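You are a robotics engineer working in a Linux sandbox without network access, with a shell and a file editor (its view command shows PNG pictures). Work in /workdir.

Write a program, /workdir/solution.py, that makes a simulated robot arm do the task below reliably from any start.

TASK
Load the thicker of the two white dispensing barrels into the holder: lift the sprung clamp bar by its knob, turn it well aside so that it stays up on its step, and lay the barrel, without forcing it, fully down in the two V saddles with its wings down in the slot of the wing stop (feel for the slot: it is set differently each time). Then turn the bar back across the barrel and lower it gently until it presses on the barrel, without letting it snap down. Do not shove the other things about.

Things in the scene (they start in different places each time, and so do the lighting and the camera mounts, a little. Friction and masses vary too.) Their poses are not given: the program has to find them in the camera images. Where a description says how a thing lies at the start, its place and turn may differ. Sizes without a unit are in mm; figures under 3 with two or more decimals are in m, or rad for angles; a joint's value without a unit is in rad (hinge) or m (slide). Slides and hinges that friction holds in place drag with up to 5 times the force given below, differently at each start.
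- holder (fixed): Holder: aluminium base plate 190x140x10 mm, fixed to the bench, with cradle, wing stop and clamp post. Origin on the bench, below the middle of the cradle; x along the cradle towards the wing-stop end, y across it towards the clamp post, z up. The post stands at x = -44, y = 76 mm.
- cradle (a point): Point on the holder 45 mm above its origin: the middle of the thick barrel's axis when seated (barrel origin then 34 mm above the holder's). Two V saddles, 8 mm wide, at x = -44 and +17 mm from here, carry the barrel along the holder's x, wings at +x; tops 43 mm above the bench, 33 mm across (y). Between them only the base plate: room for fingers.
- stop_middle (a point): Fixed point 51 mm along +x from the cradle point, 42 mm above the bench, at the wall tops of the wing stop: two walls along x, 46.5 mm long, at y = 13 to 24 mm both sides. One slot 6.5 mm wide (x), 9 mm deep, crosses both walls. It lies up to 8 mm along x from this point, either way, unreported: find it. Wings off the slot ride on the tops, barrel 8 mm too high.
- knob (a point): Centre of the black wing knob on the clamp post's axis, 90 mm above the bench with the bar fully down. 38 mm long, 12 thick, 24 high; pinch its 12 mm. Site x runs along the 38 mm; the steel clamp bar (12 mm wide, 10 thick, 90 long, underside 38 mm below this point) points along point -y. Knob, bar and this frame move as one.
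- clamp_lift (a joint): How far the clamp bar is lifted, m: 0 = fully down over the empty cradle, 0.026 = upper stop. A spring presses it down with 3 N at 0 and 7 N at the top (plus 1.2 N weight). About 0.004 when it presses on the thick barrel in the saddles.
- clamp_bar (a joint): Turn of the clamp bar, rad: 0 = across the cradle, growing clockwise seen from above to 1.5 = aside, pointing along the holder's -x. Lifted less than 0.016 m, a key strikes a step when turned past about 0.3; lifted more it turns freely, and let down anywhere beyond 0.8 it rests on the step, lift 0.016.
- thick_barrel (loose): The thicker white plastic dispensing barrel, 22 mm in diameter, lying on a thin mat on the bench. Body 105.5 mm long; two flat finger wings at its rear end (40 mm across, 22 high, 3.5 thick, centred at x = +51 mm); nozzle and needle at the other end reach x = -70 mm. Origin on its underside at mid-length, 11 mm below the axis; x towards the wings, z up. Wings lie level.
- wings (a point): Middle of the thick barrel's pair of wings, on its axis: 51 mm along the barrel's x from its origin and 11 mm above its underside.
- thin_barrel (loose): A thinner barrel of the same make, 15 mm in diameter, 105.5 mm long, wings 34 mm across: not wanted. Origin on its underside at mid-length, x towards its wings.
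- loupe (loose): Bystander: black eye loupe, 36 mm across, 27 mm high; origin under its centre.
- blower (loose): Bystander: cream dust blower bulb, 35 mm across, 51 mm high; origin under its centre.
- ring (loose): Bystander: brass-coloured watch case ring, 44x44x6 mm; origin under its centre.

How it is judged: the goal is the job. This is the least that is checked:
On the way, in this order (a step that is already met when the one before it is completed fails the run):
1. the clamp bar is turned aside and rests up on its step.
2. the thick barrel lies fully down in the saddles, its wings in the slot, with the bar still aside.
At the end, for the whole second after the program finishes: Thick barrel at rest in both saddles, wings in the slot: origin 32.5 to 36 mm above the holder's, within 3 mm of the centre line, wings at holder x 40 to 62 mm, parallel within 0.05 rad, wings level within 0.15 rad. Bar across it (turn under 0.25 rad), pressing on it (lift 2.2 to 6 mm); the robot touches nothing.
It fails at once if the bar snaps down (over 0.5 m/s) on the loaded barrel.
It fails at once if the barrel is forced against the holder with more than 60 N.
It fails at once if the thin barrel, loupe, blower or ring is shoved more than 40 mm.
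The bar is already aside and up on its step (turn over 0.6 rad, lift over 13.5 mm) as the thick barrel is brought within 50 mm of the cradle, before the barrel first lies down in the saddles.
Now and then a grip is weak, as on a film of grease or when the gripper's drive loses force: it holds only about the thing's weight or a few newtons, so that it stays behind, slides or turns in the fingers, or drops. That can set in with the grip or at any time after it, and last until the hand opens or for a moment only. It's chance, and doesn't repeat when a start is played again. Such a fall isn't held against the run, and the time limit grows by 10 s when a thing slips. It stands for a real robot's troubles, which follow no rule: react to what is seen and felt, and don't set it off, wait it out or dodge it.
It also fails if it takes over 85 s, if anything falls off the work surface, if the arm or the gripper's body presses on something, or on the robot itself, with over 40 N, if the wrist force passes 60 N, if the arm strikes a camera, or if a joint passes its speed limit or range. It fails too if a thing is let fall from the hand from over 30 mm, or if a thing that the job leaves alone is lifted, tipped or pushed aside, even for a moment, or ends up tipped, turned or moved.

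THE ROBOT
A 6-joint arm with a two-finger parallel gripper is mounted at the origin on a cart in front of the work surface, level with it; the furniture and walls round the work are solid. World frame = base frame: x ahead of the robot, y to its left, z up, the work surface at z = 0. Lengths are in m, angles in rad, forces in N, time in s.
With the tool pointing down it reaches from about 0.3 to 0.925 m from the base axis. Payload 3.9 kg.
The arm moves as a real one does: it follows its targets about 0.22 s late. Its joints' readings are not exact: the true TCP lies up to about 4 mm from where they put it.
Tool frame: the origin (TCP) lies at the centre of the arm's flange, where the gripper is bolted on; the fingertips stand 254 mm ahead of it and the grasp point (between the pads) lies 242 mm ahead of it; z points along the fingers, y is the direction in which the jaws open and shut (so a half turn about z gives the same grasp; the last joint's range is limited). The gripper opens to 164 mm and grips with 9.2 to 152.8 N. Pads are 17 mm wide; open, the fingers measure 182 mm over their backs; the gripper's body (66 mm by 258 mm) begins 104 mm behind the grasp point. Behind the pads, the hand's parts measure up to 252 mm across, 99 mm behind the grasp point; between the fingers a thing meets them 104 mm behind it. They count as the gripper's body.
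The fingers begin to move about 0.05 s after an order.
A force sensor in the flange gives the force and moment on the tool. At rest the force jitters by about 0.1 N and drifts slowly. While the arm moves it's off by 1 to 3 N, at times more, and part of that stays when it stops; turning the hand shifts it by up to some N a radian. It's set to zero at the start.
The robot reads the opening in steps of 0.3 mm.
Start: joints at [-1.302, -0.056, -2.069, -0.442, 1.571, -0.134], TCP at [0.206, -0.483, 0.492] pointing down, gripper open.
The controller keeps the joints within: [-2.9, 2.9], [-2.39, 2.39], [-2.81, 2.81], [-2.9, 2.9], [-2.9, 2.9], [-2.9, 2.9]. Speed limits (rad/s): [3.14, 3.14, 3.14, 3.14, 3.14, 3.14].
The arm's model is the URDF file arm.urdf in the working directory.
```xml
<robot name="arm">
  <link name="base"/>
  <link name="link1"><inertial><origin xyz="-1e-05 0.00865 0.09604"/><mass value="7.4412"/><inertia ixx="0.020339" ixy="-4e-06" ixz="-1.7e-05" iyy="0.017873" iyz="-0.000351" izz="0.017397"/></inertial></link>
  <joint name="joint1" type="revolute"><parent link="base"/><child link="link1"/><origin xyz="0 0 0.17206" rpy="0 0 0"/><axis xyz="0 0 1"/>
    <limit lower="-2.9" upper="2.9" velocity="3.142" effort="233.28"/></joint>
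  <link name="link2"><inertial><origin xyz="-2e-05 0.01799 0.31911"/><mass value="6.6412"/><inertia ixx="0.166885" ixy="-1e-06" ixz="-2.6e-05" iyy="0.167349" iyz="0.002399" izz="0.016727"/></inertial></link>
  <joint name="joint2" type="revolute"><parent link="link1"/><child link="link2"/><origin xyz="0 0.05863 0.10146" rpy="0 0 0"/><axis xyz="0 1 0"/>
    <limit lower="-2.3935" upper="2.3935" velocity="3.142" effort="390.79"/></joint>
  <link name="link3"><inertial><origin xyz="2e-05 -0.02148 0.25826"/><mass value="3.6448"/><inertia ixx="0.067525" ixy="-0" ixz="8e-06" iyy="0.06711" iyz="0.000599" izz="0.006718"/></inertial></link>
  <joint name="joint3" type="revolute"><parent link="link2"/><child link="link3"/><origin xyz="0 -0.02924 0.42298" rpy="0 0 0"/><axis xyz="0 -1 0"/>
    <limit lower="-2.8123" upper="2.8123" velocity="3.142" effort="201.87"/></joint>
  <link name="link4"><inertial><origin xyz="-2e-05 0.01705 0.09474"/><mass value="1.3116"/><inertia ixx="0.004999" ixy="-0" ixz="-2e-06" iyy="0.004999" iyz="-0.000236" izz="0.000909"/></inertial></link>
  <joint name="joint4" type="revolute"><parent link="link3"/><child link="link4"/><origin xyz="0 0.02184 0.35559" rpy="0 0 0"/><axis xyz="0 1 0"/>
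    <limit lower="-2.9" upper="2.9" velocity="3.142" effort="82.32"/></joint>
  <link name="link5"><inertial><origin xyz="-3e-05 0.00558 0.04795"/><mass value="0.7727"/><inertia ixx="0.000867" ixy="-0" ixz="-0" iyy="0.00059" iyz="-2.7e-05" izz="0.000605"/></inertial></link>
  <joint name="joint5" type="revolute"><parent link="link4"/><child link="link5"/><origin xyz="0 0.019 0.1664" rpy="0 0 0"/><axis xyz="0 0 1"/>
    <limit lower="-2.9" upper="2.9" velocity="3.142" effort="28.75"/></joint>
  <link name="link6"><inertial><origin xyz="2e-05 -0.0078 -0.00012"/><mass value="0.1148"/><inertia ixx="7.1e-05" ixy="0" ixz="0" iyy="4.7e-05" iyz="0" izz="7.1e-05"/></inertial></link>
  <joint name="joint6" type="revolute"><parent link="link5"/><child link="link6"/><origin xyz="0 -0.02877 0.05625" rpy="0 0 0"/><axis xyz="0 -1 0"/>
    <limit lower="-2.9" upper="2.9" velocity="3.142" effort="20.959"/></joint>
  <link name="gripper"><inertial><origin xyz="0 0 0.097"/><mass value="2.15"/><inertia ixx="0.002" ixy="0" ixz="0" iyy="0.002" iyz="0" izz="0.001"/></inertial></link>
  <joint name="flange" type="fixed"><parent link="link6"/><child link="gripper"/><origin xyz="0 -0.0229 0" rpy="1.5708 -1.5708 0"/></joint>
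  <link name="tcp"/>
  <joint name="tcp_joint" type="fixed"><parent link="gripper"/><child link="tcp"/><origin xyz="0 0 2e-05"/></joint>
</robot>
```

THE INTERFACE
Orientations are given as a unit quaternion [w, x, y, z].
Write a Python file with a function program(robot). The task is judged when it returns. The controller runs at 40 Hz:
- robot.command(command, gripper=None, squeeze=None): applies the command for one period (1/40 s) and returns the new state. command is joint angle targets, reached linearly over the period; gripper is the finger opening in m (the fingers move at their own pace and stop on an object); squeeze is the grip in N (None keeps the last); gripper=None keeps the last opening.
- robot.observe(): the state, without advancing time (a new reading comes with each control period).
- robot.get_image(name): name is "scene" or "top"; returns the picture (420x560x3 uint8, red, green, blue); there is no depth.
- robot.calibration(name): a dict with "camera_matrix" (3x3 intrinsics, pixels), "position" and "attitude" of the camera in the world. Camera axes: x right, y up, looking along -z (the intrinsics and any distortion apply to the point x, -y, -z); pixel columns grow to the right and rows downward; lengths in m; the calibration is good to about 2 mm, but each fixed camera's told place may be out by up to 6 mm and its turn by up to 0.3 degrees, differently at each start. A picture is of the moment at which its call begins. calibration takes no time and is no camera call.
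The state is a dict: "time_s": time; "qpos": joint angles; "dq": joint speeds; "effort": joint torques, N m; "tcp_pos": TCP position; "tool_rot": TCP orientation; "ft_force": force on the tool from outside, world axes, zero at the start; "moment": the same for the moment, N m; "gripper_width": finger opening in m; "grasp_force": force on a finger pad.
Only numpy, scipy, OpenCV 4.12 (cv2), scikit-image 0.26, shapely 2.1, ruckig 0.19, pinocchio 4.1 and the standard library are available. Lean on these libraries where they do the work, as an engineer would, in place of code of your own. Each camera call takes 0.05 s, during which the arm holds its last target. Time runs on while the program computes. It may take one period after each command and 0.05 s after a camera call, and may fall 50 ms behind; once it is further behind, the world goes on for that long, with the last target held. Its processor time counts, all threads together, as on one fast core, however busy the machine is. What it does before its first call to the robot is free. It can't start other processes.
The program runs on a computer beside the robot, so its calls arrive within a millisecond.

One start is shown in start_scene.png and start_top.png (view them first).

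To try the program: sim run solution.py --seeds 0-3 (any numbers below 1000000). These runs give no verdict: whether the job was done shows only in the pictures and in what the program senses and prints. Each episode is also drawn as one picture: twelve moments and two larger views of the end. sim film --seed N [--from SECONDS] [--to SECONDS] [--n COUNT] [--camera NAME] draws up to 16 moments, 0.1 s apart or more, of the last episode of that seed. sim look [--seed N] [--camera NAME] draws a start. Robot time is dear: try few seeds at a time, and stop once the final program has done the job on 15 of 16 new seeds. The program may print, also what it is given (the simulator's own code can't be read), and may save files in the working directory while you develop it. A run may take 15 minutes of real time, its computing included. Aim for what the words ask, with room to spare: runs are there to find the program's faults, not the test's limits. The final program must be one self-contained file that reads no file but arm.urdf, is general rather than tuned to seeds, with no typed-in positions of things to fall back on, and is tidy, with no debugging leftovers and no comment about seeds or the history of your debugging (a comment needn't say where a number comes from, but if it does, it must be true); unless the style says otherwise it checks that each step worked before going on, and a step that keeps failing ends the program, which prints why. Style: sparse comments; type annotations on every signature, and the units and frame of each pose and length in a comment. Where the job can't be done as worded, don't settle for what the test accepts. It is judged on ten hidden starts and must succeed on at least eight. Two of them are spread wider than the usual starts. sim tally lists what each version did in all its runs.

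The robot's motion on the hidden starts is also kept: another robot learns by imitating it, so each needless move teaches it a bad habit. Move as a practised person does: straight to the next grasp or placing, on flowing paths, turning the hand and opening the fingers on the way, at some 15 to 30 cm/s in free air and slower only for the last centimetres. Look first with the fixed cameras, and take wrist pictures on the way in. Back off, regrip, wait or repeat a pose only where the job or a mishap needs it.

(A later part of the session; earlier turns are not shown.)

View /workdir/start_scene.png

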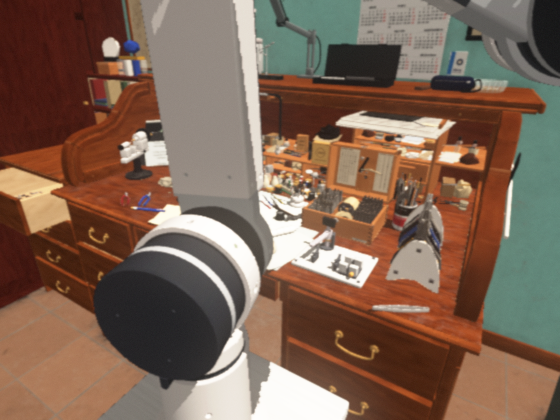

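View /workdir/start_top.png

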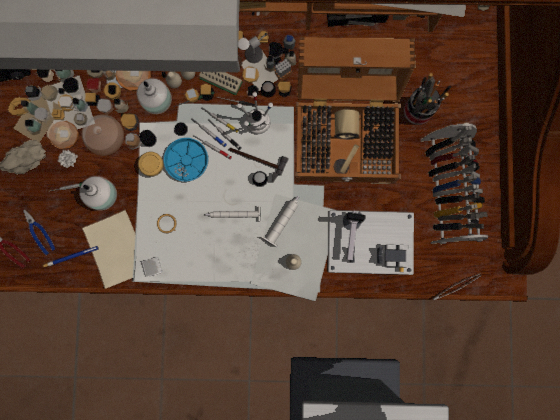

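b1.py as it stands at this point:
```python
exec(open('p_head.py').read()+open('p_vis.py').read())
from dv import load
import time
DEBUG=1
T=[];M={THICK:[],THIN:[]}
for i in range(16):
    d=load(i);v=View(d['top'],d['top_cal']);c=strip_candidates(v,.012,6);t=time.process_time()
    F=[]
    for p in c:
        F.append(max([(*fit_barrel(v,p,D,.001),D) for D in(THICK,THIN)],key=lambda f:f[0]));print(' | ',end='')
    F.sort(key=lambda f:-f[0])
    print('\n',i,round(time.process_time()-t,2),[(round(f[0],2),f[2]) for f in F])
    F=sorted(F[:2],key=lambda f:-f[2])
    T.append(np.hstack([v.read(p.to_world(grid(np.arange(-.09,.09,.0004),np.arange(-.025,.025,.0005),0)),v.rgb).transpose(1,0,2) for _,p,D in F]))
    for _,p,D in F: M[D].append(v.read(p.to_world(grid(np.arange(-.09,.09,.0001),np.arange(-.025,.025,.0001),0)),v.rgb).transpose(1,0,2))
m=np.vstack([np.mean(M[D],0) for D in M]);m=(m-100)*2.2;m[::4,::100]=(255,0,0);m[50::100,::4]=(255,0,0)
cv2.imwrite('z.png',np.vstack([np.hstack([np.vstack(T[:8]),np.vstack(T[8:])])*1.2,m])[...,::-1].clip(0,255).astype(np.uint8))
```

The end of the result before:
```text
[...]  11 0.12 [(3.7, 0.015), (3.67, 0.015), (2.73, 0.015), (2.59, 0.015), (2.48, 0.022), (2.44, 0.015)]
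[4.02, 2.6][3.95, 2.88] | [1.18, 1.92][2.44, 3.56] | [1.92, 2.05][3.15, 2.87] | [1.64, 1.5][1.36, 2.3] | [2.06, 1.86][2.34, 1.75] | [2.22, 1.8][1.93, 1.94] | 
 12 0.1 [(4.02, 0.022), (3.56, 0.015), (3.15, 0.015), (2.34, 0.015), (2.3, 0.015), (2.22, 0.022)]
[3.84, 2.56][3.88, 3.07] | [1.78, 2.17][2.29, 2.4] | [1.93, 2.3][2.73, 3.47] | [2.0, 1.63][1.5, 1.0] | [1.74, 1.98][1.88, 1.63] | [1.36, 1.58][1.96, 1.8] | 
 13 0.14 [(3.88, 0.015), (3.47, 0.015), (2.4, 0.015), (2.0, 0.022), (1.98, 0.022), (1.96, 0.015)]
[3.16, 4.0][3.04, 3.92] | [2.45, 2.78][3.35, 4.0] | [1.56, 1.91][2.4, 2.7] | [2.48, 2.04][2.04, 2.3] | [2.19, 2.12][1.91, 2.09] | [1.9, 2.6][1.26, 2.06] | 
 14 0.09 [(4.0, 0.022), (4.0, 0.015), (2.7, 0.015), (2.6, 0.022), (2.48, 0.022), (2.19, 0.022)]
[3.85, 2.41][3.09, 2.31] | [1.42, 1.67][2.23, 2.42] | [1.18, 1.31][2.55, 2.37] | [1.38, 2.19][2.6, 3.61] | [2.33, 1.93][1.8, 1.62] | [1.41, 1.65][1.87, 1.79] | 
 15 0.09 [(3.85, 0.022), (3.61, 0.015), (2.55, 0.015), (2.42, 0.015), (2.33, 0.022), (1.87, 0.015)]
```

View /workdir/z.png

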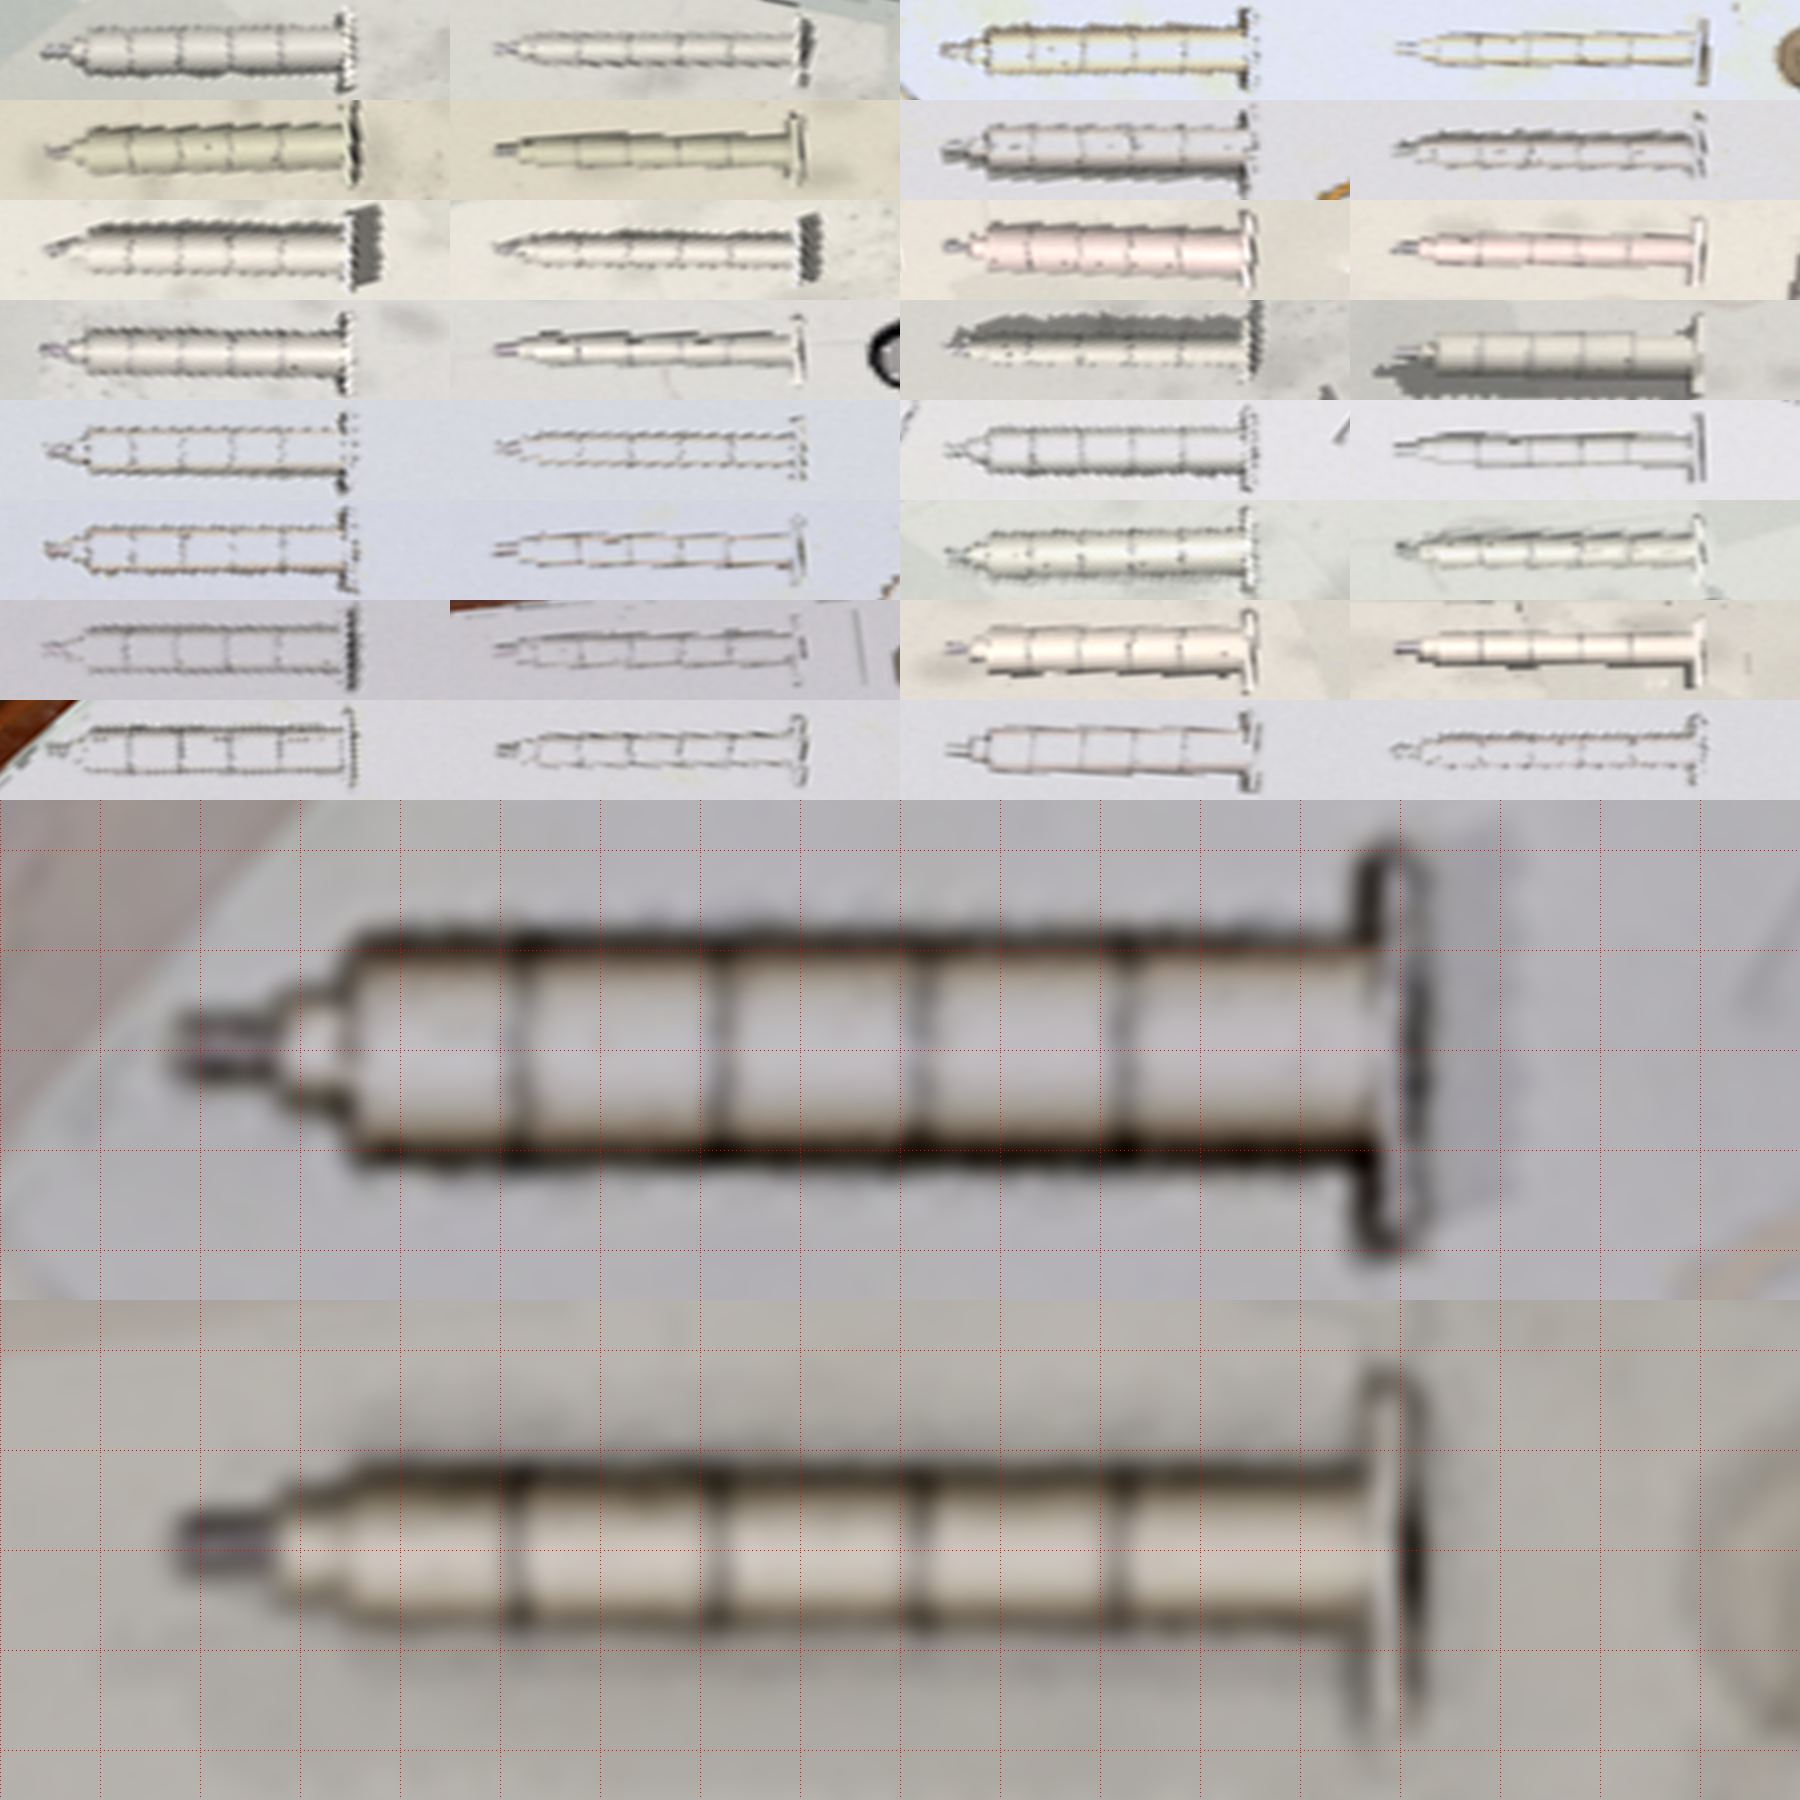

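```bash
cd /workdir; sed -i 's/^MARKS_X.*/MARKS_X = np.array([-0.036, -0.016, 0.004, 0.024])/' p_head.py; python b1.py | grep -v '^ ' | cut -c1-100
cat > e1_body.py <<'E'
import pickle
MODEL=pin.buildModelFromUrdf('arm.urdf');DATA=MODEL.createData();TCP=MODEL.getFrameId('tcp')
def ik(q,p,yaw,reach=.242):
    c,s=np.cos(yaw),np.sin(yaw)
    Rm=np.array([[c,s,0],[s,-c,0],[0,0,-1.]]);t=p+[0,0,reach]
    q=q.copy()
    for _ in range(20):
        pin.framesForwardKinematics(MODEL,DATA,q);M=DATA.oMf[TCP]
        e=np.r_[t-M.translation,pin.log3(Rm@M.rotation.T)]
        if np.abs(e).max()<1e-6:break
        q+=np.linalg.solve(pin.computeFrameJacobian(MODEL,DATA,q,TCP,pin.LOCAL_WORLD_ALIGNED),e)
    return q
def program(robot):
    s=robot.observe()
    v=View([robot.get_image('top') for _ in range(2)],robot.calibration('top'))
    h=find_holder(v);k=h.to_world(KNOB);L=[];IM=[]
    Rm=Rotation.from_quat(s['tool_rot'],scalar_first=True).as_matrix()
    st={'x':np.r_[s['tcp_pos']+Rm[:,2]*.242,np.arctan2(Rm[1,0],Rm[0,0])],'q':s['qpos'].copy()}
    def step(x,g=None,f=None):
        st['q']=ik(st['q'],x[:3],x[3]);st['x']=x.copy();s=robot.command(st['q'],g,f)
        L.append(dict(s,x=x.copy(),qc=st['q'].copy()));return s
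    def go(x,T,g=None,f=None,stop=None):
        a=st['x'].copy();n=int(T*40)
        for i in range(1,n+1):
            u=i/n;s=step(a+(x-a)*(u if stop else u**3*(10-15*u+6*u*u)),g,f)
            if stop and stop(s):break
        return s
    def snap(): IM.append({n:robot.get_image(n) for n in('top','scene')})
    yaw=h.yaw
    print(k,yaw)
    go(np.r_[k+[0,0,.09],yaw],3,.05);go(st['x'],1);snap()
    go(np.r_[k+[0,0,.003],yaw],1.2);go(st['x'],1);snap()
    s=go(st['x'],2,.0,10);print(s['ft_force'],s['gripper_width'],s['qpos']);snap()
    n=h.to_world([0,1,0])-h.origin
    for i in range(160):
        x=st['x'].copy();x[:3]+=n*(s['ft_force']@n)*.0002/40*1.0;s=step(x)
    s=go(st['x'],1,0,30);print(s['ft_force'],s['gripper_width'],st['x'][:3]-k)
    x0=st['x'].copy()
    for d in (n,np.cross(n,[0,0,1])):
        for sg in(1,0,-1,0): go(x0+np.r_[d*.001*sg,0],.1);go(st['x'],.9)
    go(x0+[0,0,.021,0],1.2);s=go(st['x'],1);snap()
    for i in range(200):
        x=st['x'].copy();x[:2]+=s['ft_force'][:2]*.0002/40;x[3]-=min(1.35/180,x[3]-(yaw-1.35));s=step(x)
    snap();print(s['ft_force'],s['gripper_width'],st['x'][:3]-k)
    go(st['x']-[0,0,.007,0],1.5);go(st['x'],.7);go(st['x'],1,.05);go(st['x']+[0,0,.06,0],1);go(st['x'],.5);snap()
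    pickle.dump((L,IM,h.origin,h.yaw,robot.calibration('top'),robot.calibration('scene')),open('e1.pkl','wb'))
E
cat p_head.py p_vis.py e1_body.py > e1.py; sim run e1.py --seeds 0; ls pics
```

```text
[4.22, 3.35][4.06, 3.07] | [1.63, 2.3][3.08, 3.92] | [1.48, 1.65][2.37, 2.34] | [1.28, 0.98][1.81, 2
[1.92, 3.42][3.09, 4.04] | [2.65, 2.39][2.01, 2.45] | [1.28, 2.0][2.95, 3.75] | [0.75, 1.5][2.79, 2.
[3.23, 4.19][3.02, 4.09] | [1.63, 1.69][2.36, 2.37] | [1.99, 2.57][3.25, 4.19] | [1.81, 2.19][1.67, 
[3.41, 2.14][4.05, 2.71] | [1.84, 1.98][2.8, 2.43] | [1.46, 1.79][2.73, 3.47] | [2.04, 1.44][1.61, 1
[4.03, 2.82][3.27, 2.17] | [1.7, 2.3][3.06, 3.77] | [1.59, 1.43][2.28, 2.54] | [1.35, 0.84][2.46, 2.
[4.14, 2.95][3.14, 2.37] | [1.52, 1.97][2.44, 2.4] | [1.98, 2.22][3.1, 3.38] | [1.83, 1.51][1.52, 2.
[1.87, 2.18][3.0, 3.52] | [2.88, 3.85][2.44, 3.18] | [1.79, 2.25][1.73, 1.93] | [1.62, 2.01][2.19, 2
[3.62, 4.22][2.89, 3.62] | [2.06, 2.72][3.26, 4.0] | [2.11, 1.73][2.56, 2.71] | [0.19, 1.0][1.57, 2.
[4.08, 2.66][3.68, 2.5] | [1.68, 1.78][2.47, 2.41] | [1.81, 0.78][2.18, 1.65] | [1.27, 2.07][3.04, 3
[4.03, 2.95][3.78, 3.24] | [1.5, 2.08][2.8, 3.54] | [2.24, 2.25][2.42, 2.48] | [1.62, 1.41][1.24, 1.
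[2.93, 3.83][3.15, 4.0] | [1.54, 1.98][2.79, 3.45] | [1.67, 1.95][2.36, 2.41] | [2.05, 1.63][1.58, 1
[3.8, 2.87][3.79, 2.63] | [2.43, 2.13][2.71, 2.35] | [1.55, 1.41][2.7, 2.33] | [2.66, 2.64][3.13, 3.
[4.06, 3.02][3.96, 3.04] | [1.4, 1.94][2.56, 3.55] | [2.19, 1.94][2.83, 2.85] | [1.51, 1.39][1.41, 2
[3.93, 2.45][3.98, 2.92] | [2.0, 2.33][2.06, 2.4] | [1.92, 2.37][2.99, 3.47] | [2.09, 1.63][1.67, 1.
[3.23, 4.03][3.22, 3.99] | [2.46, 2.92][3.46, 4.05] | [1.69, 1.87][2.27, 2.63] | [2.43, 2.04][2.16, 
[3.8, 2.56][2.95, 2.4] | [1.66, 1.78][2.2, 2.32] | [1.0, 1.12][2.32, 2.21] | [1.45, 2.2][2.78, 3.77]
seed 0: ran (35.18 s, 0.08 s of it while the program computed)
  peaks (forces smoothed over 0.04 s; joint_speed as a share of its limit): {'wrist_N': 19.98, 'joint_speed': 0.4}
  printed:
    [0.56913661 0.02894473 0.09      ] -1.8164004713700546
    [-3.0238341  -1.41388452  9.85431269] 0.012834 [-0.07262645  0.32289087 -2.19192619 -0.94373095  1.57080138  1.74387101]
    [-1.45454062 -2.44781703 12.18737421] 0.012276 [-0.00092072  0.00023079  0.003     ]
    [-0.16881204 -3.12670086 -7.95887134] 0.011997 [-0.00209535 -0.00357999  0.024     ]
seed 0 drawn, picture: /workdir/pics/film_19_0.png
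1 run
film_19_0.png
look_1.png
```

View /workdir/pics/film_19_0.png

```bash
cd /workdir; cat > pl.py <<'E'
import numpy as np,cv2
def plot(t,rows,fn='z.png',W=1800,H=220):
    out=[]
    C=[(0,0,220),(0,150,0),(220,0,0),(0,0,0),(200,0,200),(0,170,200)]
    for name,Y in rows:
        Y=np.asarray(Y,float).reshape(len(t),-1);im=np.full((H,W,3),255,np.uint8);lo,hi=np.nanmin(Y),np.nanmax(Y);hi+=1e-9
        X=60+(t-t[0])/(t[-1]-t[0])*(W-70);f=lambda y:H-15-(y-lo)/(hi-lo)*(H-30)
        for k in range(int(np.ceil(t[0])),int(t[-1])+1):
            x=int(np.interp(k,t,X));cv2.line(im,(x,0),(x,H),(225,)*3);cv2.putText(im,str(k),(x,H-2),0,.4,(0,0,0))
        s=10**np.floor(np.log10((hi-lo)/2));s*=1 if (hi-lo)/s<9 else 2
        for y in np.arange(np.ceil(lo/s)*s,hi,s):
            cv2.line(im,(60,int(f(y))),(W,int(f(y))),(225,)*3);cv2.putText(im,'%.3g'%y,(2,int(f(y))+4),0,.4,(0,0,0))
        for j in range(Y.shape[1]):cv2.polylines(im,[(np.c_[X,f(Y[:,j])]*16).astype(np.int32)],False,C[j],1,cv2.LINE_AA,4)
        cv2.putText(im,name,(70,14),0,.5,(0,0,0));out.append(im)
    cv2.imwrite(fn,np.vstack(out))
E
python - <<'E'
import pickle;from pl import *
from scipy.spatial.transform import Rotation as R
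L,IM,o,yaw,ct,cs=pickle.load(open('e1.pkl','rb'))
g=lambda k:np.array([l[k] for l in L]);t=g('time_s');x=g('x')
Rm=R.from_quat(g('tool_rot'),scalar_first=True).as_matrix();p=g('tcp_pos')+Rm[:,:,2]*.242
m=t>5.5
plot(t[m],[('F',g('ft_force')[m]),('M',g('moment')[m]),('xy cmd,meas',(np.c_[x[:,:2],p[:,:2]]-np.tile(x[300,:2],2))[m]*1e3),('z',np.c_[x[:,2],p[:,2]][m].clip(0,.12)*1e3),('w',g('gripper_width')[m]*1e3),('gf',g('grasp_force')[m]),('yaw',x[m,3])])
m=t<7
plot(t[m],[('F',g('ft_force')[m]),('q0',np.c_[g('qc')[m,0],g('qpos')[m,0]]),('err',(p-x[:,:3])[m]*1e3),('w',g('gripper_width')[m]*1e3)],'z3.png')
cv2.imwrite('z2.png',np.vstack([np.hstack([cv2.resize(i[n][a:a+260,b:b+260,::-1],None,fx=1.8,fy=1.8,interpolation=cv2.INTER_CUBIC) for i in (IM[0],IM[2],IM[4],IM[5])]) for n,a,b in(('top',90,230),('scene',50,200))]))
qc=g('qc');q=g('qpos')
for i in range(0,125,6):print(round(t[i],3),(qc[i]-q[i]).round(4),((qc[i]-q[i])/g('dq')[i]).round(3))
E
```

View /workdir/z.png

View /workdir/z2.png

View /workdir/z3.png

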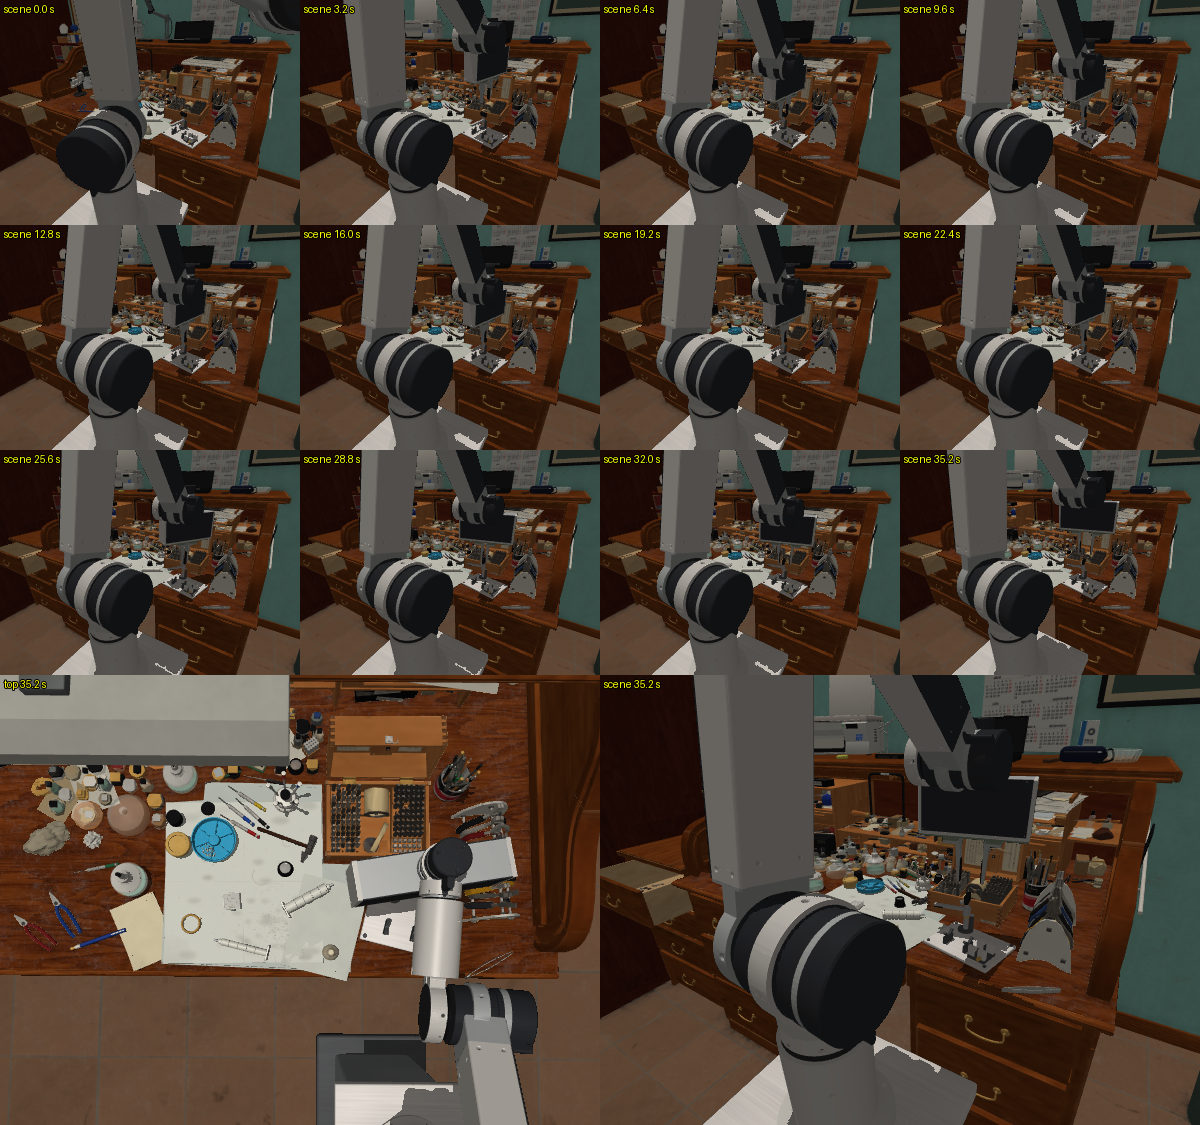

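```text
0.208 [-0.     -0.0002 -0.0006 -0.0009 -0.      0.    ] [ 0.001 -0.191  0.632  0.197  0.007  0.   ]
0.358 [ 0.0017 -0.0014 -0.0023 -0.0012 -0.      0.0029] [ 2.531  0.307 -3.951  0.894  0.069  4.735]
0.508 [ 0.0092 -0.0066 -0.0098 -0.0022 -0.      0.0149] [0.548 0.39  0.686 0.266 0.001 0.382]
0.658 [ 0.0221 -0.0158 -0.0204 -0.0038  0.      0.0362] [0.305 0.325 0.298 0.271 0.011 0.302]
0.808 [ 0.0398 -0.027  -0.0332 -0.0058  0.      0.0653] [0.271 0.27  0.264 0.274 0.008 0.271]
0.958 [ 0.0619 -0.0375 -0.0454 -0.0077 -0.      0.1003] [ 0.257  0.242  0.245  0.279 -0.     0.26 ]
1.108 [ 0.0877 -0.0442 -0.0539 -0.0095  0.      0.139 ] [ 0.25   0.226  0.233  0.244 -0.011  0.248]
1.258 [ 0.1157 -0.044  -0.0562 -0.0119  0.      0.1788] [0.242 0.211 0.217 0.225 0.006 0.241]
1.408 [ 0.1435 -0.0343 -0.0512 -0.0164  0.      0.2166] [ 0.237  0.183  0.202  0.253 -0.001  0.235]
1.558 [ 0.1671 -0.0146 -0.039  -0.0239  0.      0.2477] [ 0.23   0.123  0.184  0.259 -0.004  0.228]
1.708 [ 0.1821  0.0128 -0.021  -0.0333 -0.      0.2671] [ 0.222 -1.969  0.154  0.249  0.019  0.222]
1.858 [ 0.1851  0.0433  0.0003 -0.0411 -0.      0.2712] [ 0.215  0.35  -0.006  0.233 -0.003  0.216]
2.008 [ 0.1755  0.0677  0.0233 -0.0437 -0.      0.2593] [0.208 0.266 0.695 0.226 0.019 0.209]
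2.158 [ 0.1559  0.0819  0.0422 -0.04   -0.      0.2341] [0.202 0.236 0.29  0.206 0.05  0.204]
2.308 [ 0.1305  0.085   0.0539 -0.0315 -0.      0.2002] [ 0.196  0.222  0.249  0.193 -0.006  0.199]
2.458 [ 0.103   0.0785  0.0575 -0.0215 -0.      0.1619] [0.19  0.21  0.223 0.183 0.012 0.194]
2.608 [ 0.0763  0.0654  0.0532 -0.0128 -0.      0.1228] [0.184 0.202 0.214 0.165 0.011 0.187]
2.758 [ 0.0519  0.0488  0.0429 -0.0066 -0.      0.0855] [ 0.177  0.194  0.203  0.161 -0.018  0.178]
2.908 [ 0.0311  0.0317  0.0294 -0.003  -0.      0.0523] [ 0.164  0.182  0.183  0.154 -0.01   0.165]
3.058 [ 0.015   0.0163  0.0155 -0.0012 -0.      0.0257] [ 0.146  0.149  0.153  0.137 -0.009  0.146]
3.208 [ 0.0052  0.0059  0.0056 -0.0004 -0.      0.0089] [0.121 0.132 0.132 0.099 0.385 0.129]
```

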